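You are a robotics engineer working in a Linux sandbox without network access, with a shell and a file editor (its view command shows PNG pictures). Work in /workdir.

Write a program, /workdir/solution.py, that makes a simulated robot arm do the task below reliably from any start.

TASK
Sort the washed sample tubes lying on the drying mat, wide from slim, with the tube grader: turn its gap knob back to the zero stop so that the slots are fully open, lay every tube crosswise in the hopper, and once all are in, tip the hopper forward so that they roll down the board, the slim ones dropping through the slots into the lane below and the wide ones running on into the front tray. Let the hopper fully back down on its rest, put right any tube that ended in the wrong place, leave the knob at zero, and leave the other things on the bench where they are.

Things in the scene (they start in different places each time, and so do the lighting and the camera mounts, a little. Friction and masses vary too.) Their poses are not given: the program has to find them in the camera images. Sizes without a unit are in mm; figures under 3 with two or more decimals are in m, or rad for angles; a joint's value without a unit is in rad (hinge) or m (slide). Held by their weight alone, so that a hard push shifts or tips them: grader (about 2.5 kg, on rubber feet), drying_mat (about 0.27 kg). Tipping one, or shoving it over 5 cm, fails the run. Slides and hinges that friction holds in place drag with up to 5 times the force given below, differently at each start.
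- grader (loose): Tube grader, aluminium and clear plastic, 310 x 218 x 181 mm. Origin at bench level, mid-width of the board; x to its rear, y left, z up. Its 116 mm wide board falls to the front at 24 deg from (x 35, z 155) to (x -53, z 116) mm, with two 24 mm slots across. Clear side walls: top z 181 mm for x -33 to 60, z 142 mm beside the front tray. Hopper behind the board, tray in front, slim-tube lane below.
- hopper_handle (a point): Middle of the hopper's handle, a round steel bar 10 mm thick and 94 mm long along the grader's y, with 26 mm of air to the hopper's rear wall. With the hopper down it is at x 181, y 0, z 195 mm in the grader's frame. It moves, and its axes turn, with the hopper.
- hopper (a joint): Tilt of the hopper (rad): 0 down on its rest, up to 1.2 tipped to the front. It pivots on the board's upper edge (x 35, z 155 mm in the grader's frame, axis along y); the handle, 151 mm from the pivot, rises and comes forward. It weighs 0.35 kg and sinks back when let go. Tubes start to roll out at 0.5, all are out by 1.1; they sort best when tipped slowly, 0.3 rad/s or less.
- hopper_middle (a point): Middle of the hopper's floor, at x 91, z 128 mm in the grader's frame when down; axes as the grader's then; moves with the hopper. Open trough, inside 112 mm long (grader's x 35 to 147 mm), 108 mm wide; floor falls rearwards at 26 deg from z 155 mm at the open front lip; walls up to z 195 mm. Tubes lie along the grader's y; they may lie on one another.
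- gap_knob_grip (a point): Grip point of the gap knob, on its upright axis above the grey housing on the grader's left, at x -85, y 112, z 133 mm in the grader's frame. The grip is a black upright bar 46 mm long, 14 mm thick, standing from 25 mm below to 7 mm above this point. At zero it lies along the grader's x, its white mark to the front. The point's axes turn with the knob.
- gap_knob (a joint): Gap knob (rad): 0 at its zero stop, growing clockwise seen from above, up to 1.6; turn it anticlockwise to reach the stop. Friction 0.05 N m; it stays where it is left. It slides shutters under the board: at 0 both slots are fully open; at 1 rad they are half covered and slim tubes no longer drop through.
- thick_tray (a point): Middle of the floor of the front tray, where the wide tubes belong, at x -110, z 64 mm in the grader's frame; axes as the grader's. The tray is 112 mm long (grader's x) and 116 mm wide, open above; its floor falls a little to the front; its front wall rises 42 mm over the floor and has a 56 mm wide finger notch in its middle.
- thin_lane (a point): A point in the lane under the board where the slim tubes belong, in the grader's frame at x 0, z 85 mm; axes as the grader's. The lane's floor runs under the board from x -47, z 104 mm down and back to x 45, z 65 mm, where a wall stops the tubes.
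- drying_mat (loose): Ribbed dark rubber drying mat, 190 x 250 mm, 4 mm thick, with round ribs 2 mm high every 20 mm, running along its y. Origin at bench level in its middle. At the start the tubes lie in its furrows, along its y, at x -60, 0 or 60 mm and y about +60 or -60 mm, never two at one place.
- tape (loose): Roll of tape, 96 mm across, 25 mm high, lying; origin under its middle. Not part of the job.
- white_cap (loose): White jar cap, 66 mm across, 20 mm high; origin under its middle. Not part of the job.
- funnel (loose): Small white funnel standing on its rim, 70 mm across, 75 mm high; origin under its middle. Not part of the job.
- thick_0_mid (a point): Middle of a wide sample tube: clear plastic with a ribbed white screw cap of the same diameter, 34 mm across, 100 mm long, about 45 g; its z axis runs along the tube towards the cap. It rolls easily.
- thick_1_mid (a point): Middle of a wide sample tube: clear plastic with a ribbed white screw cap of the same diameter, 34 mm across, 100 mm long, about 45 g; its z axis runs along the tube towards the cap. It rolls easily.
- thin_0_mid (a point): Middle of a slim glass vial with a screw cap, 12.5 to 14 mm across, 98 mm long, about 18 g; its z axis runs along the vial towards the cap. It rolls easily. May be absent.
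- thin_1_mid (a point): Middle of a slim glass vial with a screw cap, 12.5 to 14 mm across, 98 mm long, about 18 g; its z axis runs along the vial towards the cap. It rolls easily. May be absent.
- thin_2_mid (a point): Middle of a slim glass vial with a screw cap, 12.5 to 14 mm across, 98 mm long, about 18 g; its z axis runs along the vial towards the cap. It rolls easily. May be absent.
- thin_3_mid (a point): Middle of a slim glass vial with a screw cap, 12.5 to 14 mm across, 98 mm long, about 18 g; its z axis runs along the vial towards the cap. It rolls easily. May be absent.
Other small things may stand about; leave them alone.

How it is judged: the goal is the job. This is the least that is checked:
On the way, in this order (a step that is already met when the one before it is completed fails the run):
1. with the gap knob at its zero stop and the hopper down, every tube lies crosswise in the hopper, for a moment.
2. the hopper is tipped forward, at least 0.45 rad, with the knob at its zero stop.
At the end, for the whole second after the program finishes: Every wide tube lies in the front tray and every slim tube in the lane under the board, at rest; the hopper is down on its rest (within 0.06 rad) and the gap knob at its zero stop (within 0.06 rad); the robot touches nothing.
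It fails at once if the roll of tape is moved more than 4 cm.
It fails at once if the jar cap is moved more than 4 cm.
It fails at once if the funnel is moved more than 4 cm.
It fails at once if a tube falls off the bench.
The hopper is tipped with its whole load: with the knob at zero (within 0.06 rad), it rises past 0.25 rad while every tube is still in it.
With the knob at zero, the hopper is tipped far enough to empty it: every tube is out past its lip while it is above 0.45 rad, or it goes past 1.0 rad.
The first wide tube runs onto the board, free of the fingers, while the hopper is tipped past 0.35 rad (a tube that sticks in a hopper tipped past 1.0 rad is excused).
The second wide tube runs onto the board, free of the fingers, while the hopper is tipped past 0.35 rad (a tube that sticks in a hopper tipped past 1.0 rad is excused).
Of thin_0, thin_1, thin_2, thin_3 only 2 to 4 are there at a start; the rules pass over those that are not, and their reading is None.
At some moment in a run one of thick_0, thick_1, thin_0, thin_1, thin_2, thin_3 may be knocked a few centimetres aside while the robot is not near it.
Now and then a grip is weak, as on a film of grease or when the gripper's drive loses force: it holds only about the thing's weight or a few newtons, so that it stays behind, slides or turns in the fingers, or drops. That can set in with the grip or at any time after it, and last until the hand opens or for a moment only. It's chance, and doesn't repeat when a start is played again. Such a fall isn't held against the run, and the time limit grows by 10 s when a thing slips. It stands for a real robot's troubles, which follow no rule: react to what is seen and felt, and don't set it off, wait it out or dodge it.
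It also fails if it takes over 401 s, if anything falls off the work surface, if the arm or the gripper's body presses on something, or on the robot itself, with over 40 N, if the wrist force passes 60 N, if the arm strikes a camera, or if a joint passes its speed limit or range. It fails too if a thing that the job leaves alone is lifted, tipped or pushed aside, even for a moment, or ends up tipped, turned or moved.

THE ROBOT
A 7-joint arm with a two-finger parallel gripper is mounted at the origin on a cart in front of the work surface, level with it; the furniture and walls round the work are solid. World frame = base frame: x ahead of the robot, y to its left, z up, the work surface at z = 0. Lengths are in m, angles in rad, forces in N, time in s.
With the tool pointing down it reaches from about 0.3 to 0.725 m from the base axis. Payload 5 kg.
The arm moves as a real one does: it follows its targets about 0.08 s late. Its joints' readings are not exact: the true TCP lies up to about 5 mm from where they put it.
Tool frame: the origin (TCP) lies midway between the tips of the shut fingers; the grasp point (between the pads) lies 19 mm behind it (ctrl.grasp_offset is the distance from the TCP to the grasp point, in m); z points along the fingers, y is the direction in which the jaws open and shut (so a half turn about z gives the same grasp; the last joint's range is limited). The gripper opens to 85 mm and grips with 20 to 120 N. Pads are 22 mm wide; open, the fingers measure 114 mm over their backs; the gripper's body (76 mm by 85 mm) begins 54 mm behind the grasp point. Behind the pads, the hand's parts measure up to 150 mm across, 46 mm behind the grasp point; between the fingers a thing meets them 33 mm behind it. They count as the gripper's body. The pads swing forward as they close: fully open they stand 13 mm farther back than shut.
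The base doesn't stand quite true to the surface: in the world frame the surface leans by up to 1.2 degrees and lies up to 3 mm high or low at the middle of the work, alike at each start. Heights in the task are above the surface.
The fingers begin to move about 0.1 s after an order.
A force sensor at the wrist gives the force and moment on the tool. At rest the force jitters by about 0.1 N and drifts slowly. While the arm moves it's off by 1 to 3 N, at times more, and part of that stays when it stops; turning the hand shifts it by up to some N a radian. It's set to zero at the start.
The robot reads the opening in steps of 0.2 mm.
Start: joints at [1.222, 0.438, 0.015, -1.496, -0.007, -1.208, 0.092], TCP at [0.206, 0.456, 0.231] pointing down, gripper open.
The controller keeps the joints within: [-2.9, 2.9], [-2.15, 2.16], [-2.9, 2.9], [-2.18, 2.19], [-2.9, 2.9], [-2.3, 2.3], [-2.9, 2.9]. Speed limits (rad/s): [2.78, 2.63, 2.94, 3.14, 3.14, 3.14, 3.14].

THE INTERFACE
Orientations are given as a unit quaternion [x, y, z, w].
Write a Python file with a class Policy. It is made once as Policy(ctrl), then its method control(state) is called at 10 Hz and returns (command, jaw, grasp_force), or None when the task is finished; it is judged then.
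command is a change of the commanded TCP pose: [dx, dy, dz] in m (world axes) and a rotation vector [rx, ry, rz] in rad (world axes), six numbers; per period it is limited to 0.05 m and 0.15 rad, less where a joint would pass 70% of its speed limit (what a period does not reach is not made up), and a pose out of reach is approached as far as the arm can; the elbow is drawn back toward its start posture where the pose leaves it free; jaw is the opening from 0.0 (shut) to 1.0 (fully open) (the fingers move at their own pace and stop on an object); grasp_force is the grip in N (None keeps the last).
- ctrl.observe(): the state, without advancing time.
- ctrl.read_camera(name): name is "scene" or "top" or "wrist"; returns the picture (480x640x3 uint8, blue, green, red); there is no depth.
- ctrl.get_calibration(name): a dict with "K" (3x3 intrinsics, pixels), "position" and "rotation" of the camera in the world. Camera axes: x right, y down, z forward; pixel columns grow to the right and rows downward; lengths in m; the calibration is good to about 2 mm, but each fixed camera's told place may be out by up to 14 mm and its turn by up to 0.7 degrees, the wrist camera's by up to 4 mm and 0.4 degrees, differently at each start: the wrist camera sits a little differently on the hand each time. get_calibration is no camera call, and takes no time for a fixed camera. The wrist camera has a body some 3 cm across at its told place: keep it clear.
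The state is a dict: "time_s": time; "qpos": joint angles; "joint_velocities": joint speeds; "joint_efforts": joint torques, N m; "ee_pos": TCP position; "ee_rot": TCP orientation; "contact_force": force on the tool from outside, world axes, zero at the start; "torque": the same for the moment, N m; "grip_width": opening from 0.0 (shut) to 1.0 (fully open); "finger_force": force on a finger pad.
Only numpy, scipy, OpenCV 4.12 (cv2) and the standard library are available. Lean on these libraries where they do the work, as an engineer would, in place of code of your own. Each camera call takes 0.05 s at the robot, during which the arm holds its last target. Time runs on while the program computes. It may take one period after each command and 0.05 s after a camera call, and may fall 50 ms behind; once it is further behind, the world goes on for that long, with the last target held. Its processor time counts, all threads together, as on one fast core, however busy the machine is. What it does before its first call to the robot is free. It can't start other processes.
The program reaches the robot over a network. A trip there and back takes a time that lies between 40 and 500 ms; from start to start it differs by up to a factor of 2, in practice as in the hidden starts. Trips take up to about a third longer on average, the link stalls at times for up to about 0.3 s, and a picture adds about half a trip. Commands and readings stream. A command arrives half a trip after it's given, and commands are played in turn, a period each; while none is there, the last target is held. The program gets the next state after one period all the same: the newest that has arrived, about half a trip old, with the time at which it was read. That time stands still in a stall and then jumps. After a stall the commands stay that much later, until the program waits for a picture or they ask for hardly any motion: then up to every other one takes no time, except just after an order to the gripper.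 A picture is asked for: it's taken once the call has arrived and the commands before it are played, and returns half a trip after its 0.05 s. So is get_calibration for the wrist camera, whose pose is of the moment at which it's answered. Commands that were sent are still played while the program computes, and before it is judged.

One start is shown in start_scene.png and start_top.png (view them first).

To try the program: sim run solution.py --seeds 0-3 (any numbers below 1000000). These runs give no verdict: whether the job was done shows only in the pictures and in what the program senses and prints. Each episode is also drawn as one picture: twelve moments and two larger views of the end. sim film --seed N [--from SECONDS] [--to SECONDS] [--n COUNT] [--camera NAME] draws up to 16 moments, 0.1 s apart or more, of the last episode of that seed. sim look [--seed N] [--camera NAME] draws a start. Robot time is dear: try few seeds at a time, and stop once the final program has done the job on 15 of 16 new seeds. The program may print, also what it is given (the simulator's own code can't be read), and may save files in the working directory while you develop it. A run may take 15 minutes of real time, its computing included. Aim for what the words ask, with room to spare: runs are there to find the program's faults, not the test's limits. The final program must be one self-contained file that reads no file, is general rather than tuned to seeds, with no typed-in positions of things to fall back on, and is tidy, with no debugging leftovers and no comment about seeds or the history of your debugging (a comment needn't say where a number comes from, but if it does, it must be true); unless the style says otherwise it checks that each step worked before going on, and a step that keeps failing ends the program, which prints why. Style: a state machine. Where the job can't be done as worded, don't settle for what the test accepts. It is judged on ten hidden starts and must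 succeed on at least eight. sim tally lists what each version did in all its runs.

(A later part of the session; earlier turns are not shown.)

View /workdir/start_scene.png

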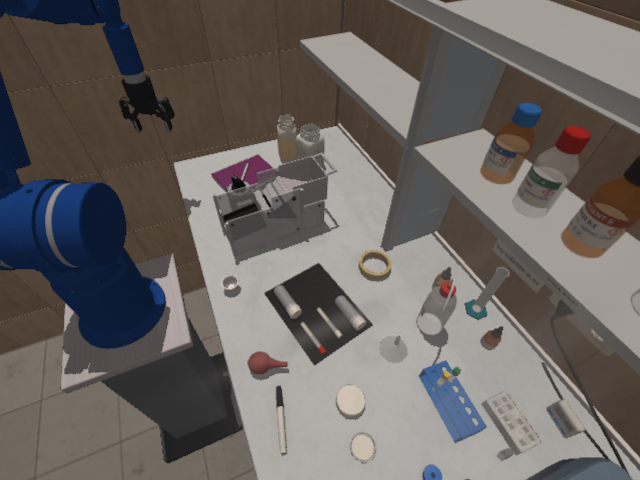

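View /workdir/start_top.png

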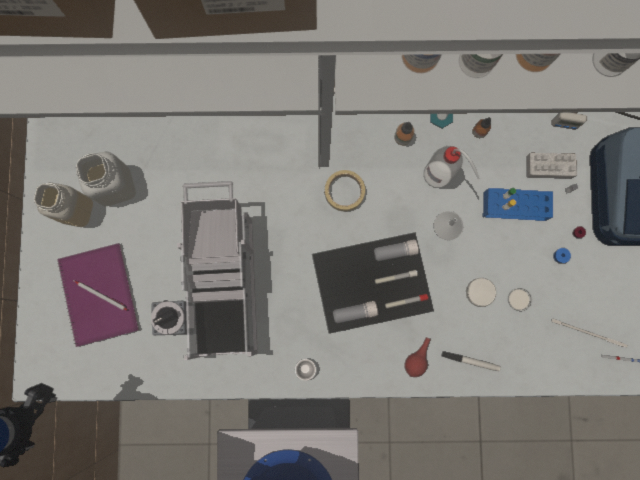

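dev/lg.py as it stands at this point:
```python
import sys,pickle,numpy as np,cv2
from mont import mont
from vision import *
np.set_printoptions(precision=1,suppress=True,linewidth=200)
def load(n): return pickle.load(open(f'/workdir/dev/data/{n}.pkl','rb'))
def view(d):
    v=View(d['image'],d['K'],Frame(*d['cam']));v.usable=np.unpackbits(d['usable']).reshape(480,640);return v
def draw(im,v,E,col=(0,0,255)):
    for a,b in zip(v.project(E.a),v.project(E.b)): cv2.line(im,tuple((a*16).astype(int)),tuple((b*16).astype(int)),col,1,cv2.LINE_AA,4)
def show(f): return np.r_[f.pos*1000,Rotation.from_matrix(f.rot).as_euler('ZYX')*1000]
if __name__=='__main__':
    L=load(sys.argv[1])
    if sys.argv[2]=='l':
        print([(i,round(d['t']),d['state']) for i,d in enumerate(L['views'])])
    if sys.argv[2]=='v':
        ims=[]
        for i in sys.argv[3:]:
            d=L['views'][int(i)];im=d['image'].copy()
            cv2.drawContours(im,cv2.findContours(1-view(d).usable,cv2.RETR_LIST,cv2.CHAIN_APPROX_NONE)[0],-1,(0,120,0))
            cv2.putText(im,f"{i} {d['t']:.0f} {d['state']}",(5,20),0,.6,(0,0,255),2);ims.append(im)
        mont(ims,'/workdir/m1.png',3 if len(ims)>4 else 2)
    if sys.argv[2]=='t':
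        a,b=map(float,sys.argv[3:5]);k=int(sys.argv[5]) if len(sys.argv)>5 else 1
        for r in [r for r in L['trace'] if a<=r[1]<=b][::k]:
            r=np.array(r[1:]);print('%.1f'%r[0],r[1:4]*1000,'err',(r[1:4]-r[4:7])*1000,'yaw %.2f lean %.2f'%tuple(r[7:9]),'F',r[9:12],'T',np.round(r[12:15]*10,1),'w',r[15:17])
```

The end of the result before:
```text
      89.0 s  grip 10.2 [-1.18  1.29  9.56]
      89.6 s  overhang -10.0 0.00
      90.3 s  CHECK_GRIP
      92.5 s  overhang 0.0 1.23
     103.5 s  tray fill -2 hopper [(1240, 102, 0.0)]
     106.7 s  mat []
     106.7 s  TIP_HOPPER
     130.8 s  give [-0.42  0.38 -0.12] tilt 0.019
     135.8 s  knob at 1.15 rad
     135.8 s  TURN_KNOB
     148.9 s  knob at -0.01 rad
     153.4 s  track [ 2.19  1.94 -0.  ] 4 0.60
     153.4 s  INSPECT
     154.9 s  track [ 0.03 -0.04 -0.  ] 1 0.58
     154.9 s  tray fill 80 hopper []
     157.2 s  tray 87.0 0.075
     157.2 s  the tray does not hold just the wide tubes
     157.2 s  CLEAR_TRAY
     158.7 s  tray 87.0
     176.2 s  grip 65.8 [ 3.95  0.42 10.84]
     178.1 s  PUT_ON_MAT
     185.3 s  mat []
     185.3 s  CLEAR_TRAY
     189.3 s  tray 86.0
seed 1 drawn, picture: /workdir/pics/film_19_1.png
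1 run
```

```bash
cd /workdir; sim tally | tail -5; cd dev; python3 lg.py 06bcd82b l | tail -c 400; python3 lg.py 06bcd82b t 160 200 8; cd ..; sim film --seed 1 --from 172 --to 205 --n 16 --camera wrist
```

View /workdir/pics/part_7_1.png

```text
version 10, dev/run2.py: 1 runs, on seeds 1; peak wrist force 22 N, highest fall 9 mm, largest shift of a thing to be left alone 0 mm
version 11, dev/run.py: 1 runs, on seeds 8; peak wrist force 28 N, highest fall 37 mm, largest shift of a thing to be left alone 0 mm
version 12, dev/run2.py: 1 runs, on seeds 1; peak wrist force 20 N, highest fall 33 mm, largest shift of a thing to be left alone 0 mm
version 13, dev/run2.py: 1 runs, on seeds 1; peak wrist force 65 N, highest fall 35 mm, largest shift of a thing to be left alone 0 mm
The program as it stands hasn't run.
72, 'LOAD_TUBE'), (17, 78, 'CHECK_LOAD'), (18, 81, 'CHOOSE_TUBE'), (19, 84, 'AIM'), (20, 90, 'TAKE_TUBE'), (21, 93, 'CHECK_GRIP'), (22, 97, 'LOAD_TUBE'), (23, 103, 'CHECK_LOAD'), (24, 107, 'CHOOSE_TUBE'), (25, 136, 'CHECK_KNOB'), (26, 149, 'CHECK_KNOB'), (27, 153, 'VIEW_EMPTY'), (28, 155, 'INSPECT'), (29, 157, 'INSPECT'), (30, 159, 'CLEAR_TRAY'), (31, 185, 'CHOOSE_TUBE'), (32, 189, 'CLEAR_TRAY')]
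160.0 [360.7 163.  220.3] err [ 1.4  0.6 62.5] yaw 1.71 lean 0.16 F [-0.6  0.7  0.1] T [0.1 1.  0. ] w [85.1  0. ]
160.8 [360.  162.9 151.1] err [-2.7 -0.2 22.8] yaw 1.71 lean 0.16 F [-0.   0.6  0.5] T [-0.1  1.  -0. ] w [85.1  0. ]
161.6 [365.1 163.4 109.1] err [-1.  -0.5  2. ] yaw 1.71 lean 0.16 F [-0.9  0.7  0.2] T [ 0.   1.  -0.1] w [85.1  0. ]
162.4 [366.1 164.  107.3] err [-1.1 -0.1  7.2] yaw 1.71 lean 0.16 F [-0.   0.7  0.7] T [-0.   1.1  0.1] w [85.1  0. ]
163.2 [367.6 164.6 100.9] err [0.4 0.5 0.8] yaw 1.71 lean 0.16 F [0.1 0.6 0.2] T [-0.2  1.1  0. ] w [85.1  0. ]
164.0 [367.4 164.4 100.2] err [-0.   0.2  1.6] yaw 1.71 lean 0.16 F [0.  0.7 0.3] T [-0.1  1.1  0.3] w [85.1  0. ]
164.8 [367.7 164.5  98.6] err [-0.   0.3  1.6] yaw 1.71 lean 0.16 F [-0.4  0.7  0.3] T [-0.   1.   0.1] w [85.1  0. ]
165.6 [368.  164.5  97. ] err [0.  0.3 1.5] yaw 1.71 lean 0.16 F [0.1 0.5 0.6] T [-0.2  1.   0. ] w [85.1  0. ]
166.4 [368.2 164.6  95.4] err [0.  0.3 1.5] yaw 1.71 lean 0.16 F [-0.   0.5  0.3] T [-0.2  1.1 -0. ] w [85.1  0. ]
167.2 [368.5 164.6  93.8] err [0.  0.3 1.5] yaw 1.71 lean 0.16 F [0.3 0.6 0.2] T [-0.2  1.1  0. ] w [85.1  0. ]
168.0 [368.7 164.7  92.3] err [0.  0.3 1.5] yaw 1.71 lean 0.16 F [0.4 0.7 0.1] T [-0.2  1.1 -0.1] w [85.1  0. ]
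168.8 [369.  164.8  90.7] err [0.  0.3 1.5] yaw 1.71 lean 0.16 F [0.1 0.4 0.3] T [-0.1  1.  -0.1] w [85.1  0. ]
169.6 [369.2 164.8  88.9] err [0.  0.3 1.3] yaw 1.71 lean 0.16 F [0.3 0.4 0.5] T [-0.1  1.  -0.1] w [85.1  0. ]
170.3 [369.5 164.9  87.5] err [0.  0.3 1.5] yaw 1.71 lean 0.16 F [0.1 0.4 0.5] T [-0.1  1.1 -0.1] w [85.1  0. ]
171.2 [369.8 164.9  85.8] err [0.  0.3 1.4] yaw 1.71 lean 0.16 F [0.4 0.6 0.7] T [-0.1  1.   0.1] w [85.1  0. ]
172.0 [370.  165.1  84.2] err [0.  0.4 1.3] yaw 1.71 lean 0.16 F [0.5 0.5 0.8] T [-0.1  1.  -0.1] w [85.1  0. ]
172.8 [370.2 165.3  82.7] err [-0.   0.6  1.4] yaw 1.71 lean 0.16 F [0.2 0.6 0.4] T [ 0.1  1.1 -0. ] w [85.1  0. ]
173.6 [370.4 165.6  81.1] err [-0.   0.8  1.4] yaw 1.71 lean 0.16 F [0.2 0.7 0.9] T [-0.   1.1 -0.1] w [85.1  0. ]
174.4 [371.  165.2  79.6] err [0.3 0.3 1.5] yaw 1.71 lean 0.16 F [0.1 0.6 0.3] T [ 0.1  1.1 -0. ] w [85.1  0. ]
175.2 [371.3 165.3  78.1] err [0.4 0.4 1.2] yaw 1.71 lean 0.16 F [0.2 0.9 0.5] T [-0.   1.   0.1] w [85.1  0. ]
176.0 [372.3 165.6  77.8] err [1.4 0.7 0.8] yaw 1.71 lean 0.16 F [1.9 0.9 0.4] T [ 0.2  0.  -0. ] w [65.8 46.1]
176.8 [373.8 165.1  79.4] err [ 10.3   1.9 -43.9] yaw 1.71 lean 0.16 F [15.6  8.5 13. ] T [ 16.  -33.5  -0.5] w [64.1 41.2]
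177.6 [361.9 162.7 129.2] err [ -1.2  -0.5 -68.7] yaw 1.71 lean 0.16 F [ 0.3  0.1 -0.5] T [-0.1  1.2  0.1] w [0. 0.]
178.4 [364.3 162.6 233.6] err [-3.6 12.6 -1.5] yaw 1.71 lean 0.16 F [0.1 0.2 0.6] T [-0.1  0.9 -0. ] w [0. 0.]
179.2 [392.4  89.2 240.2] err [-37.8 110.7   3.6] yaw 1.63 lean 0.08 F [ 1.6  0.1 -0.5] T [-0.1  0.9 -0.1] w [0. 0.]
180.0 [ 458.5 -102.   242.9] err [-33.8  89.1  20.7] yaw 1.54 lean 0.01 F [0.2 2.3 0.2] T [-0.   0.4  0. ] w [0. 0.]
180.8 [ 500.4 -203.8  162.8] err [ 0.  -2.  94.6] yaw 1.54 lean 0.00 F [-0.  -0.5  2.7] T [ 0.1 -0.   0.1] w [0. 0.]
181.6 [ 500.9 -201.6   64. ] err [0.3 0.1 0.7] yaw 1.54 lean 0.00 F [1.  0.8 0.9] T [ 0.2 -0.2 -0.3] w [0. 0.]
182.4 [ 502.4 -202.1   71. ] err [  1.9  -0.4 -36.4] yaw 1.54 lean 0.00 F [0.7 1.4 0.5] T [0.1 0.1 0. ] w [0. 0.]
183.2 [ 498.8 -200.9  169.1] err [ -1.7   0.8 -62.2] yaw 1.54 lean 0.00 F [ 1.2 -0.8  0.7] T [ 0.1 -0.1 -0.1] w [0. 0.]
184.0 [ 500.4 -201.6  235.1] err [ 3.9  1.8 -3.1] yaw 1.54 lean 0.00 F [0.3 0.4 0.2] T [-0.  -0.1 -0.1] w [14.6  0. ]
185.8 [ 496.3 -203.   238.8] err [ 0.3 -0.4  0.6] yaw 1.54 lean 0.00 F [0.6 0.6 0.2] T [-0.1 -0.2  0.1] w [85.1  0. ]
186.6 [ 479.8 -158.3  236.4] err [ 31.8 -88.9   3. ] yaw 1.61 lean 0.00 F [1.9 0.9 0.9] T [-0.2 -0.2 -0.1] w [85.1  0. ]
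187.4 [418.1   6.6 231.9] err [ 29.8 -89.9   4.4] yaw 1.71 lean 0.00 F [1.5 1.  0.9] T [ 0.1  0.1 -0.1] w [85.1  0. ]
188.2 [382.8 111.  228.6] err [-0.8  1.6  1.6] yaw 1.71 lean 0.00 F [0.5 1.  0.7] T [ 0.2 -0.  -0. ] w [85.1  0. ]
189.6 [383.9 109.6 227.5] err [ 4.9 -6.9 -0.6] yaw 1.71 lean 0.02 F [0.7 0.6 0.3] T [ 0.1 -0.1  0. ] w [85.1  0. ]
190.3 [357.9 148.2 230.2] err [  8.3 -12.7  51.8] yaw 1.71 lean 0.16 F [-0.   0.1 -0. ] T [-0.3  1.7 -0.1] w [85.1  0. ]
191.2 [350.3 162.  151.4] err [-0.2  0.8  9.6] yaw 1.71 lean 0.16 F [1.2 0.7 0.1] T [-0.2  1.  -0.1] w [85.1  0. ]
192.0 [354.6 161.8 112.6] err [-1.7 -0.7  7.1] yaw 1.71 lean 0.16 F [ 1.3 -0.3 -0.5] T [ 0.   1.1 -0.1] w [85.1  0. ]
192.8 [355.1 161.8 105.2] err [-2.2 -0.8  6.1] yaw 1.71 lean 0.16 F [0.3 0.7 0.2] T [-0.1  1.1 -0. ] w [85.1  0. ]
193.6 [357.6 163.   99.1] err [0.2 0.3 0.6] yaw 1.71 lean 0.16 F [0.3 0.6 0.2] T [-0.1  1.  -0. ] w [85.1  0. ]
194.4 [357.5 162.9  98.4] err [-0.2  0.2  1.4] yaw 1.71 lean 0.16 F [0.5 1.1 0.2] T [-0.1  1.  -0.1] w [85.1  0. ]
195.2 [358.  163.1  96.8] err [0.  0.3 1.4] yaw 1.71 lean 0.16 F [0.2 0.4 0.6] T [-0.1  1.  -0. ] w [85.1  0. ]
195.9 [358.2 163.1  95.3] err [-0.   0.3  1.5] yaw 1.71 lean 0.16 F [0.4 0.4 0.2] T [-0.1  1.   0. ] w [85.1  0. ]
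196.8 [358.5 163.2  93.6] err [0.  0.3 1.4] yaw 1.71 lean 0.16 F [0.6 0.7 0.3] T [-0.   1.2 -0.2] w [85.1  0. ]
197.6 [358.7 163.2  92.1] err [0.  0.3 1.4] yaw 1.71 lean 0.16 F [0.8 0.7 0.3] T [-0.1  0.9 -0.1] w [85.1  0. ]
198.4 [359.  163.3  90.6] err [0.  0.3 1.5] yaw 1.71 lean 0.16 F [0.9 0.9 0.2] T [-0.2  1.1 -0.1] w [85.1  0. ]
199.2 [359.2 163.4  88.9] err [0.  0.3 1.4] yaw 1.71 lean 0.16 F [1.  0.9 0.3] T [ 0.   1.  -0.1] w [85.1  0. ]
200.0 [359.5 163.4  87.4] err [0.  0.3 1.4] yaw 1.71 lean 0.16 F [0.8 1.  0.2] T [-0.   1.1 -0.1] w [85.1  0. ]
picture: /workdir/pics/part_7_1.png
```

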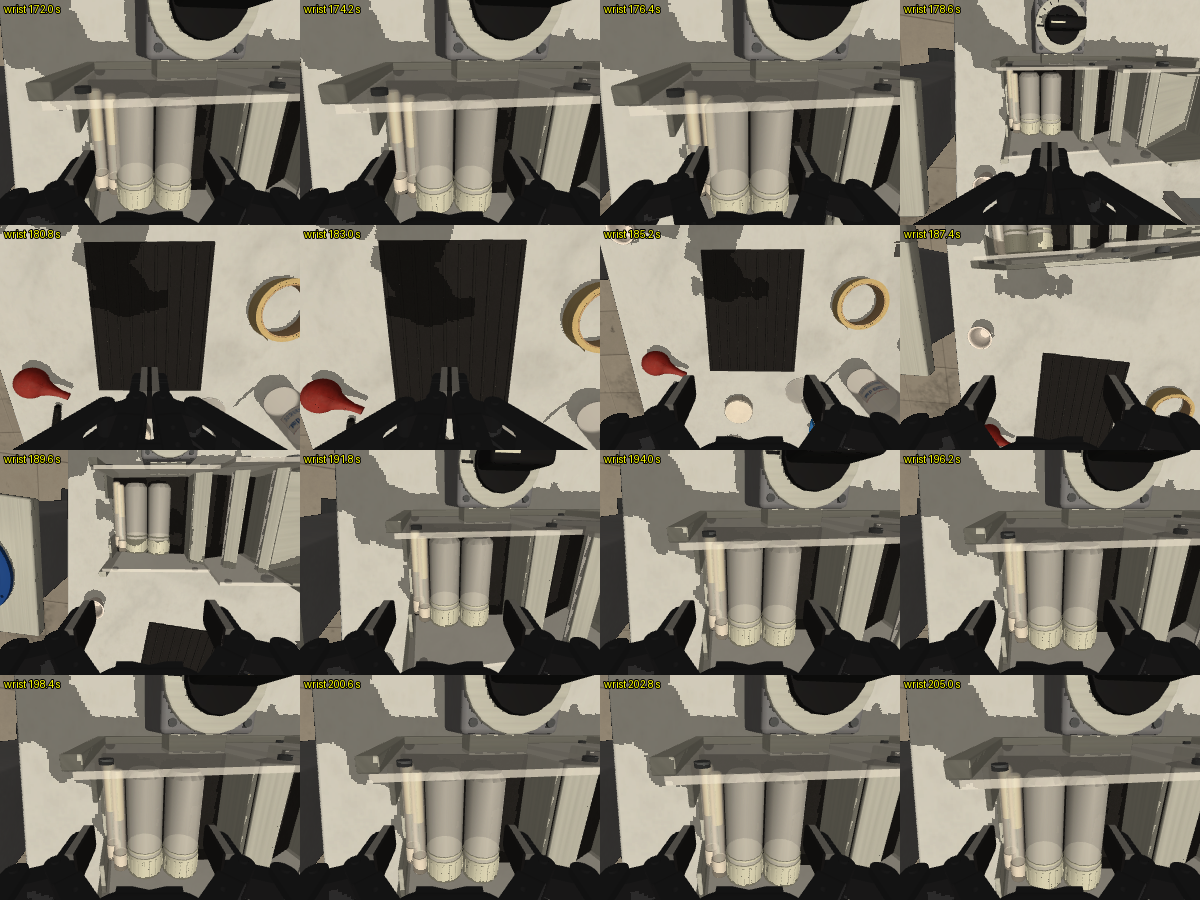

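```bash
cd /workdir/dev; cat vision.py
```

```bash
cd /workdir/dev; sed -n 1,430p policy.py
```

```bash
cd /workdir/dev; sed -n 431,1000p policy.py; cat tail.py noknob.py bench.py lg.py
```

```text
"""Sort sample tubes with the tube grader.

The top camera finds the grader and the mat roughly; everything the hand touches is then measured
with the wrist camera by fitting edge models. Policy is a state machine: each state is a generator
that yields one command per period and returns the next state. Lengths are in m, angles in rad.
"""
from collections import Counter, namedtuple
from enum import Enum, auto
from itertools import product

import cv2
import numpy as np
from scipy.ndimage import map_coordinates
from scipy.optimize import least_squares
from scipy.spatial.transform import Rotation

MM = 1e-3
PERIOD = 0.1

# Gripper.
MAX_OPENING = 85 * MM
PAD_HALF_WIDTH = 11 * MM
PAD_SWING = 13 * MM
TIP_THICKNESS = 8 * MM
REACH = (0.28, 0.715)

# Tubes and mat.
WIDE, SLIM = "wide", "slim"
RADIUS = {WIDE: 17 * MM, SLIM: 6.7 * MM}
BODY_RADIUS = {WIDE: 16.5 * MM, SLIM: 6 * MM}
HALF_LENGTH = {WIDE: 50 * MM, SLIM: 49.5 * MM}
MAT_HALF = np.array([95, 125]) * MM
MAT_TOP = 4 * MM
CLUTTER_HEIGHT = 30 * MM
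DARK_LEVEL = 80
ALL_YAWS = np.radians(np.arange(0, 180, 5))
CROSSWISE = np.radians(np.arange(78, 103, 4))

# Grader, in its own frame.
KNOB = np.array([-85, 112, 133]) * MM
KNOB_TOP = 140 * MM
PIVOT = np.array([35, 0, 155]) * MM
HANDLE = np.array([181, 0, 195]) * MM
HOPPER_REAR = 147 * MM
HOPPER_SLOPE = np.radians(26)
BOARD_MIDDLE = np.array([-9, 0, 135.5]) * MM
BOARD_SLOPE = np.radians(24)
UPPER_SLOT = np.array([9.5, 0, 143.5]) * MM
TRAY_MIDDLE = np.array([-110, 0, 64]) * MM
TRAY_SLOPE = np.radians(9)
TRAY_FRONT = -53 * MM


# ---------------------------------------------------------------- geometry

def turn(axis, angle):
    return Rotation.from_euler(axis, angle).as_matrix()


def unit(v):
    return v / np.linalg.norm(v, axis=-1, keepdims=True)


def wrap(angle, period=2 * np.pi):
    return (angle + period / 2) % period - period / 2


def box(low, high):
    return np.array(list(product(*zip(low, high))), float)


class Frame:
    """A rigid transform from local to outer coordinates."""

    def __init__(self, pos=(0, 0, 0), rot=np.eye(3)):
        self.pos, self.rot = np.array(pos, float), rot

    def __call__(self, points):
        return np.asarray(points) @ self.rot.T + self.pos

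    def __mul__(self, other):
        return Frame(self(other.pos), self.rot @ other.rot)

    def local(self, points):
        return (np.asarray(points) - self.pos) @ self.rot

    def inverse(self):
        return Frame(self.local(np.zeros(3)), self.rot.T)

    def moved(self, step):
        """This frame shifted by step[:3] and turned by step[3:], both in its own axes."""
        return self * Frame(step[:3], cv2.Rodrigues(np.array(step[3:], float))[0])

    @property
    def yaw(self):
        return np.arctan2(self.rot[1, 0], self.rot[0, 0])


def quat_frame(pos, quat):
    return Frame(pos, Rotation.from_quat(quat).as_matrix())


class View:
    """A picture with the pose of the camera that took it."""

    def __init__(self, image, intrinsics, camera):
        self.image, self.K, self.camera = image, intrinsics, camera
        self.gray = image.max(axis=2).astype(np.float32)
        self.usable = np.ones(self.gray.shape, np.uint8)

    def project(self, points):
        p = self.camera.local(points)
        return p[..., :2] / p[..., 2:] * np.diag(self.K)[:2] + self.K[:2, 2]

    def lift(self, pixels, height):
        """World points at the given height that are seen at these pixels."""
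        rays = np.c_[(pixels - self.K[:2, 2]) / np.diag(self.K)[:2], np.ones(len(pixels))]
        rays = rays @ self.camera.rot.T
        return self.camera.pos + rays * (height - self.camera.pos[2]) / rays[:, 2:]

    def sample(self, pixels, image=None):
        image = self.gray if image is None else image
        return map_coordinates(image, [pixels[..., 1], pixels[..., 0]], order=1, mode="nearest")

    def sees(self, pixels):
        return map_coordinates(self.usable, [pixels[..., 1], pixels[..., 0]], order=0) > 0

    def covered(self, points):
        """Mask of the pixels inside the convex hull of world points."""
        hull = cv2.convexHull(np.rint(self.project(points)).astype(np.int32))
        return cv2.fillConvexPoly(np.zeros_like(self.usable), hull, 1)

    def rectify(self, plane, half, image):
        """The image on a frame's xy plane at 1 mm a pixel: columns along x, rows along y."""
        to_camera = self.camera.inverse() * plane
        corner = to_camera([-half[0], -half[1], 0])
        homography = self.K @ np.c_[to_camera.rot[:, :2] * MM, corner]
        size = tuple(int(round(2 * h / MM)) + 1 for h in half)
        return cv2.warpPerspective(image, homography, size, flags=cv2.INTER_LINEAR | cv2.WARP_INVERSE_MAP)


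# ---------------------------------------------------------------- edge models

# Short straight pieces from a to b. A piece of width 0 is a step that is brighter towards `side`;
# any other is a bright strip of that width.
Edges = namedtuple("Edges", "a b side width")


def line(a, b, side, pieces, width=0):
    """Edge pieces along a line given in mm."""
    points = np.linspace(a, b, pieces + 1) * MM
    return Edges(points[:-1], points[1:], np.tile(np.array(side, float), (pieces, 1)),
                 np.full(pieces, width * MM))


def dial_circle(radius, height, outward):
    """Edge pieces round the knob's axis, in mm; outward is +1 if the outside is brighter."""
    angles = np.arange(16) * np.pi / 8
    radial = np.c_[np.cos(angles), np.sin(angles), 0 * angles]
    along = np.cross([0, 0, 2.5 * MM], radial)
    middle = np.r_[KNOB[:2], height * MM] + radial * radius * MM
    return Edges(middle - along, middle + along, radial * outward, np.zeros(16))


def join(*parts):
    return Edges(*map(np.concatenate, zip(*parts)))


def placed(edges, frame):
    return Edges(frame(edges.a), frame(edges.b), edges.side @ frame.rot.T, edges.width)


DIAL_EDGES = join(dial_circle(23.7, 106.5, 1), dial_circle(35.2, 101, -1))
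RIM_EDGES = join(line((148.5, -40, 195), (148.5, 40, 195), (1, 0, 0), 5, 3),
                 *[line((42, s * 55.5, 195), (144, s * 55.5, 195), (0, 1, 0), 6, 3) for s in (1, -1)])
BODY_EDGES = join(
    DIAL_EDGES,
    line((-166, -52, 54.5), (-166, 52, 54.5), (-1, 0, 0), 6),
    line((-55.4, -50, 113.5), (-55.4, 50, 113.5), (1, 0, 0), 6),
    *[line((-160, s * 58, 55), (-80, s * 58, 67), (0, s, 0), 4) for s in (1, -1)],
    *[line((-160, s * 60, 142), (-45, s * 60, 142), (0, 1, 0), 6, 4.5) for s in (1, -1)],
    *[line((-30, s * 60, 181), (30, s * 60, 181), (0, 1, 0), 4, 4.5) for s in (1, -1)])
GRADER_EDGES = join(BODY_EDGES, RIM_EDGES)
MAT_EDGES = join(*[line((s * 95, -120, 4), (s * 95, 120, 4), (s, 0, 0), 12) for s in (1, -1)],
                 *[line((-90, s * 125, 4), (90, s * 125, 4), (0, s, 0), 9) for s in (1, -1)])
# Outline of the fully open pads in the tool frame, as the wrist camera sees it.
PAD_EDGES = join(*[part for s in (1, -1) for part in (
    line((7, s * 42.5, -19), (-6, s * 42.5, -19), (0, -s, 0), 4),
    line((-11, s * 42.5, -25), (-11, s * 42.5, -45), (0, -s, 0), 4),
    line((9, s * 43.2, -19), (9, s * 47.5, -19), (0, 0, 1), 2))])


def edge_normals(view, edges):
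    """Pixel ends of each piece, its normal towards `side`, and pixels per metre that way."""
    a, b = view.project(edges.a), view.project(edges.b)
    middle = (edges.a + edges.b) / 2
    normal = unit(b - a) @ [[0, 1], [-1, 0]]
    scale = ((view.project(middle + edges.side * MM) - view.project(middle)) * normal).sum(1) / MM
    return a, b, normal * np.sign(scale)[:, None], np.abs(scale)


def measure_edges(view, edges, reach, contrast=12, signed=True):
    """Search `reach` pixels either side of each piece: which were found, where, and their normals."""
    a, b, normal, scale = edge_normals(view, edges)
    shifts = np.arange(-reach, reach + 0.1, 0.25)
    along = np.linspace(a, b, 7, axis=1)

    def rise(offset):
        across = normal[:, None] * (shifts + offset[:, None])[..., None]
        spots = along[:, None] + across[:, :, None]
        step = normal[:, None, None]
        return (view.sample(spots + step) - view.sample(spots - step)).mean(2)

    half = scale * edges.width / 2
    score = rise(-half)
    if half.any():
        fall = -rise(half)
        score = np.where(half[:, None] > 0, (score + fall) * (np.minimum(score, fall) > 2), score)
    if not signed:
        score = np.abs(score)
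    best = score.argmax(1)
    spots = (a + b) / 2 + normal * shifts[best, None]
    found = (score.max(1) > contrast) & (best > 0) & (best < len(shifts) - 1) & view.sees(spots)
    return found, spots, normal


def fit_edges(view, model, frame, freedom, reaches, **options):
    """Move a frame until model(frame) lies on the picture's edges.

    freedom is the expected error along and about each of the frame's axes (0 holds it fixed).
    Returns the frame and, for each piece, whether an edge was found on it.
    """
    freedom = np.array(freedom, float)
    x = np.zeros(6)

    def misfit(x):
        edges = model(frame.moved(x * freedom))
        return ((view.project((edges.a + edges.b) / 2) - spots) * normal).sum(1)

    for reach in reaches:
        found, spots, normal = measure_edges(view, model(frame.moved(x * freedom)), reach, **options)
        x = least_squares(lambda x: np.r_[misfit(x)[found], 0.5 * x], x, loss="cauchy",
                          f_scale=reach / 4, max_nfev=12).x
    return frame.moved(x * freedom), found & (np.abs(misfit(x)) < 1.2)


def fit_rigid(view, edges, frame, freedom, reaches):
    frame, on_edge = fit_edges(view, lambda f: placed(edges, f), frame, freedom, reaches)
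    return frame, on_edge.mean()


def search_level_pose(view, edges, frame, span, step, yaws, blur):
    """Try level shifts and turns of a frame; return the best score and frame by its step edges."""
    edges = Edges(*(part[edges.width == 0] for part in edges))
    smooth = cv2.GaussianBlur(np.log(view.gray + 25), (0, 0), blur)
    slope = np.dstack(np.gradient(smooth)[::-1]) * blur
    grid = np.arange(-span, span + step / 2, step)
    shifts = np.array([(x, y, 0) for x in grid for y in grid])
    centre = frame(((edges.a + edges.b) / 2).mean(0))
    best = (-np.inf, frame)
    for yaw in yaws:
        trial = Frame(centre, turn("z", yaw)) * Frame(-centre) * frame
        world = placed(edges, trial)
        normal = edge_normals(view, world)[2]
        pixels = view.project((world.a + world.b) / 2 + shifts[:, None])
        u, v = np.clip(np.rint(pixels), 0, np.array(smooth.shape[::-1]) - 1).astype(int).transpose(2, 0, 1)
        scores = np.clip((slope[v, u] * normal).sum(2), -0.25, 0.25).mean(1)
        if scores.max() > best[0]:
            best = (scores.max(), Frame(trial.pos + shifts[scores.argmax()], trial.rot))
    return best


def locate(view, edges, guess):
    """Full pose of a thing in a wrist picture from a guess good to a few cm, and the share that fits."""
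    _, frame = search_level_pose(view, edges, guess, 42 * MM, 3 * MM, np.radians(np.arange(-9, 10, 1.5)), 3)
    return fit_rigid(view, edges, frame, (5 * MM, 5 * MM, 8 * MM, 0.015, 0.015, 0.03), (8, 5, 3, 2))


# ---------------------------------------------------------------- finding things

def dark_level(top):
    return 0.42 * np.percentile(top.gray, 70)


def dark_patches(view, height):
    """Dark rectangles within the arm's reach: (frame with y along the longer side, size)."""
    dark = (view.gray < dark_level(view)).astype(np.uint8)
    for contour in cv2.findContours(cv2.morphologyEx(dark, cv2.MORPH_OPEN, np.ones((3, 3))),
                                    cv2.RETR_EXTERNAL, cv2.CHAIN_APPROX_NONE)[0]:
        outline = view.lift(contour[:, 0].astype(float), height)[:, :2]
        centre, size, degrees = cv2.minAreaRect((outline / MM).astype(np.float32))
        centre = np.array(centre) * MM
        if REACH[0] < np.hypot(*centre) < REACH[1] and centre[0] > 0:
            yaw = wrap(np.radians(degrees + 90 * (size[0] > size[1])), np.pi)
            yield Frame([*centre, 0], turn("z", yaw)), np.sort(size) * MM


def rough_mat(top):
    fits = [(np.abs(size - 2 * MAT_HALF).max(), frame) for frame, size in dark_patches(top, MAT_TOP)]
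    error, frame = min(fits, key=lambda fit: fit[0], default=(np.inf, None))
    return frame if error < 0.05 else None


def rough_grader(top):
    """The grader, from its dark tray floor and the dial beside it."""
    best = (0.06, None)
    for patch, size in dark_patches(top, TRAY_MIDDLE[2]):
        if size[0] > 0.06 and size[1] < 0.17:
            for quarter in range(4):
                guess = patch * Frame(rot=turn("z", quarter * np.pi / 2)) * Frame([-TRAY_MIDDLE[0], 0, 0])
                fit = search_level_pose(top, BODY_EDGES, guess, 24 * MM, 2 * MM,
                                        np.radians(np.arange(-10, 11, 2)), 1.2)
                best = max(best, fit, key=lambda f: f[0])
    return best[1]


def read_knob(view, grader):
    """The knob's angle from the white mark on its grip, or None if the mark isn't seen."""
    def mark(frame):
        return placed(line((-19, 0, 0), (-5, 0, 0), (0, 1, 0), 5, 2.6), frame)

    def pose(angle):
        return grader * Frame([*KNOB[:2], KNOB_TOP], turn("z", -angle))

    def contrast(angle):
        strips = np.linspace([(-17, y, 0) for y in (-4, 0, 4)], [(-6, y, 0) for y in (-4, 0, 4)], 12) * MM
        left, middle, right = view.sample(view.project(pose(angle)(strips))).T
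        return np.percentile(middle - np.maximum(left, right), 25)

    angle = max(np.arange(-0.3, 1.9, 0.03), key=contrast)
    if contrast(angle) < 25:
        return None
    frame, _ = fit_edges(view, mark, pose(angle), (0, 0.3 * MM, 0, 0, 0, 0.2), (3, 2))
    return -(grader.inverse() * frame).yaw


# A tube's frame has its origin in the tube's middle and x along the tube.
Tube = namedtuple("Tube", "kind frame")


def tube_sides(view, kind, frame):
    """Edge pieces along both sides of a tube's silhouette."""
    across = np.cross(unit(frame.local(view.camera.pos) * [0, 1, 1]), [1, 0, 0]) * BODY_RADIUS[kind] / MM
    return placed(join(*[line(s * across - [42, 0, 0], s * across + [42, 0, 0], -s * unit(across), 6)
                         for s in (1, -1)]), frame)


def end_contrast(view, tube, shifts):
    """For each lengthwise shift of a tube, how well its +x and -x ends stand out from a dark ground."""
    radius, half = RADIUS[tube.kind], HALF_LENGTH[tube.kind]
    eye = tube.frame.local(view.camera.pos)
    up = unit(eye * [0, 1, 1])
    strip = np.outer(np.linspace(-0.3, 0.3, 5) * radius, np.cross(up, [1, 0, 0]))
    steps = []
    for s in (1, -1):
        rim = strip + up * 0.85 * radius * np.sign(half - s * eye[0])
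        inner, outer = (view.sample(view.project(tube.frame(rim + np.outer(shifts + s * x, [1, 0, 0])[:, None])))
                        .mean(1) for x in (half - 1.2 * MM, half + 1.2 * MM))
        steps.append(np.log((inner + 15) / (outer + 15)).clip(0) * (outer < DARK_LEVEL))
    return np.array(steps)


def fit_tube(view, tube, dark):
    """Refine a lying tube's place and heading; None if its outline isn't there."""
    def sides(frame):
        return tube_sides(view, tube.kind, frame)

    options = {} if dark else {"signed": False, "contrast": 5}
    frame, _ = fit_edges(view, sides, tube.frame, (0, 3 * MM, 0, 0, 0, 0.08), (6, 5) if dark else (3,), **options)
    if measure_edges(view, sides(frame), 4, **options)[0].sum() < 7:
        return None
    shifts = np.arange(-14, 14, 0.25) * MM
    ends = end_contrast(view, Tube(tube.kind, frame), shifts).sum(0)
    if dark and ends.max() > 0.4:
        frame = frame * Frame([shifts[ends.argmax()], 0, 0])
    return Tube(tube.kind, frame)


def shifted(image, dx, dy):
    return np.roll(image, (-int(round(dy)), -int(round(dx))), (0, 1))


def bar_edges(flat, dark):
    """Evidence, up to 1, for a bar's low-y side, high-y side, low-x end and high-x end at each pixel.

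    On a dark ground the bar must be the brighter; on a light ground any faint edge counts.
    """
    across, along = shifted(flat, 0, 2) - shifted(flat, 0, -2), shifted(flat, 2, 0) - shifted(flat, -2, 0)
    if dark:
        return [np.clip(2 * step, -1, 1) for step in (across, -across, along, -along)]
    across, along = np.abs(cv2.blur(across, (7, 1))).max(2), np.abs(cv2.blur(along, (1, 5))).max(2)
    side, end = (np.clip((a - 0.7 * b) / 0.07, 0, 1) for a, b in ((across, along), (along, across)))
    return side, side, end, end


def tube_candidates(view, surface, half, kind, yaws, dark):
    """(score, tube) wherever a bar of a tube's size lies on a surface, within `half` of its origin."""
    radius, length = BODY_RADIUS[kind] / MM, int(HALF_LENGTH[kind] / MM)
    level = np.log((view.gray if dark else view.image.astype(np.float32)) + 25)
    usable = view.usable & view.covered(surface(box([-half[0], -half[1], 0], [*half, 0]))) if dark else view.usable
    found = []
    for yaw in yaws:
        plane = surface * Frame([0, 0, RADIUS[kind]], turn("z", yaw))
        extent = np.round(np.abs(turn("z", yaw)[:2, :2]).T @ half / MM + [length + 6, radius + 6]) * MM
        seen = cv2.erode(view.rectify(plane, extent, usable), np.ones((5, 5)))
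        low, high, first, last = (edge * seen for edge in bar_edges(view.rectify(plane, extent, level), dark))
        low, high = (cv2.dilate(cv2.blur(side, (2 * length - 9, 1)), np.ones((3, 1))) for side in (low, high))
        first, last = (cv2.dilate(cv2.blur(end, (1, int(radius) | 1)), np.ones((1, 7))) for end in (first, last))
        score = cv2.GaussianBlur(0.75 * np.minimum(shifted(low, 0, -radius), shifted(high, 0, radius))
                                 + 0.125 * (shifted(first, -length - 1, 0) + shifted(last, length + 1, 0)), (0, 0), 1)
        peaks = (score == cv2.dilate(score, np.ones((9, 41)))) & (score > (0.4 if dark else 0.55))
        for row, col in np.argwhere(peaks):
            frame = plane * Frame([col * MM - extent[0], row * MM - extent[1], 0])
            if (np.abs(surface.local(frame.pos)[:2]) <= half).all():
                found.append((score[row, col], Tube(kind, frame)))
    return found


def axis_points(tube, share=1.0):
    return tube.frame(np.outer(np.linspace(-share, share, 21) * HALF_LENGTH[tube.kind], [1, 0, 0]))


def level_distance(points, others):
    return np.linalg.norm(points[:, None, :2] - others[:, :2], axis=2).min()


def overlap(first, second):
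    distance = level_distance(axis_points(first, 0.6), axis_points(second, 0.6))
    return distance < max(RADIUS[first.kind], RADIUS[second.kind]) + 2 * MM


def find_tubes(view, surface, half, kinds=(WIDE, SLIM), yaws=ALL_YAWS, dark=True):
    """The tubes that lie on a surface within `half` of its origin, the clearest first."""
    candidates = [c for kind in kinds for c in tube_candidates(view, surface, np.array(half), kind, yaws, dark)]
    tubes = []
    for _, tube in sorted(candidates, key=lambda c: -c[0]):
        if not any(overlap(tube, other) for other in tubes):
            tube = fit_tube(view, tube, dark)
            if tube is not None:
                tubes.append(tube)
    return tubes


# A patch's frame has x along its longer side.
Patch = namedtuple("Patch", "frame length area")


def changes(before, after, region, height, threshold, speck, gap):
    """Patches of `region` that differ between two pictures, the largest first.

    Differences thinner than `speck` pixels are dropped and gaps narrower than `gap` are bridged.
    """
    first, second = (cv2.GaussianBlur(view.image.astype(np.float32), (0, 0), 1) + 20 for view in (before, after))
    ratio = np.log(second / first)
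    ratio = np.abs(ratio - np.median(ratio[region > 0], axis=0)).max(2)
    mask = cv2.morphologyEx((ratio > threshold).astype(np.uint8) & region, cv2.MORPH_OPEN, np.ones((speck, speck)))
    mask = cv2.morphologyEx(mask, cv2.MORPH_CLOSE, np.ones((gap, gap)))
    patches = []
    for contour in cv2.findContours(mask, cv2.RETR_EXTERNAL, cv2.CHAIN_APPROX_SIMPLE)[0]:
        outline = (after.lift(contour[:, 0].astype(float), height)[:, :2] / MM).astype(np.float32)
        centre, size, degrees = cv2.minAreaRect(outline)
        yaw = np.radians(degrees + 90 * (size[1] > size[0]))
        frame = Frame([*np.multiply(centre, MM), height], turn("z", yaw))
        patches.append(Patch(frame, max(size) * MM, cv2.contourArea(outline) * MM ** 2))
    return sorted(patches, key=lambda patch: -patch.area)


def mat_mask(view, mat, margin):
    return view.covered(mat(box([*(-MAT_HALF - margin), 0], [*(MAT_HALF + margin), MAT_TOP])))


def new_on_bench(first, top, mat, grader):
    """Patches beside the grader that are new since the first top picture, taking the mat as empty."""
    dark = dark_level(first)
    before, after = (np.maximum(view.image, np.uint8(dark)) for view in (first, top))
    inner, outer = (mat_mask(top, mat, margin * MM) for margin in (-3, 4))
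    before[inner > 0] = dark
    body, housing = box((-0.175, -0.075, 0), (0.195, 0.075, 0.2)), box((-0.13, 0.06, 0), (-0.04, 0.16, 0.145))
    region = 1 - ((outer - inner) | top.covered(grader(body)) | top.covered(grader(housing)))
    return changes(View(before, top.K, top.camera), View(after, top.K, top.camera), region, 0.01, 0.06, 1, 7)


def clutter_outlines(top, mat):
    """Points on the outlines of whatever stands round the mat, from the top picture."""
    smooth = cv2.GaussianBlur(np.log(top.image.astype(np.float32) + 20), (0, 0), 1)
    slope = np.hypot(*np.gradient(smooth, axis=(0, 1))).max(2)
    pixels = np.argwhere((slope > 0.035) & (mat_mask(top, mat, 10 * MM) == 0))[:, ::-1]
    return top.lift(pixels.astype(float), CLUTTER_HEIGHT / 2)


def tray_fill(view, tray, height):
    """How far back from the front wall the tray is filled, judged at a height over its dark floor."""
    half = (0.06, 0.02)
    bright = view.rectify(tray * Frame([-0.025, 0, height]), half, view.gray).mean(0) > DARK_LEVEL
    return np.flatnonzero(np.r_[True, bright]).max() * MM - half[0] - 0.025 - TRAY_FRONT


def vial_sign(view, tray):
    """The strongest step in yellowness across the tray's middle.

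    A vial is cream for half its length, and that shows even through a wide tube lying on it.
    """
    flat = view.rectify(tray * Frame([0, 0, RADIUS[SLIM]]), (0.053, 0.018), view.image).astype(np.float32)
    blue, green, red = cv2.split(cv2.blur(flat, (5, 5)) + 20)
    yellow = np.log((red + green) / (2 * blue))
    bright = np.minimum(green[6:], green[:-6]) > DARK_LEVEL + 40
    return (np.abs(yellow[6:] - yellow[:-6]) * bright).max()
```

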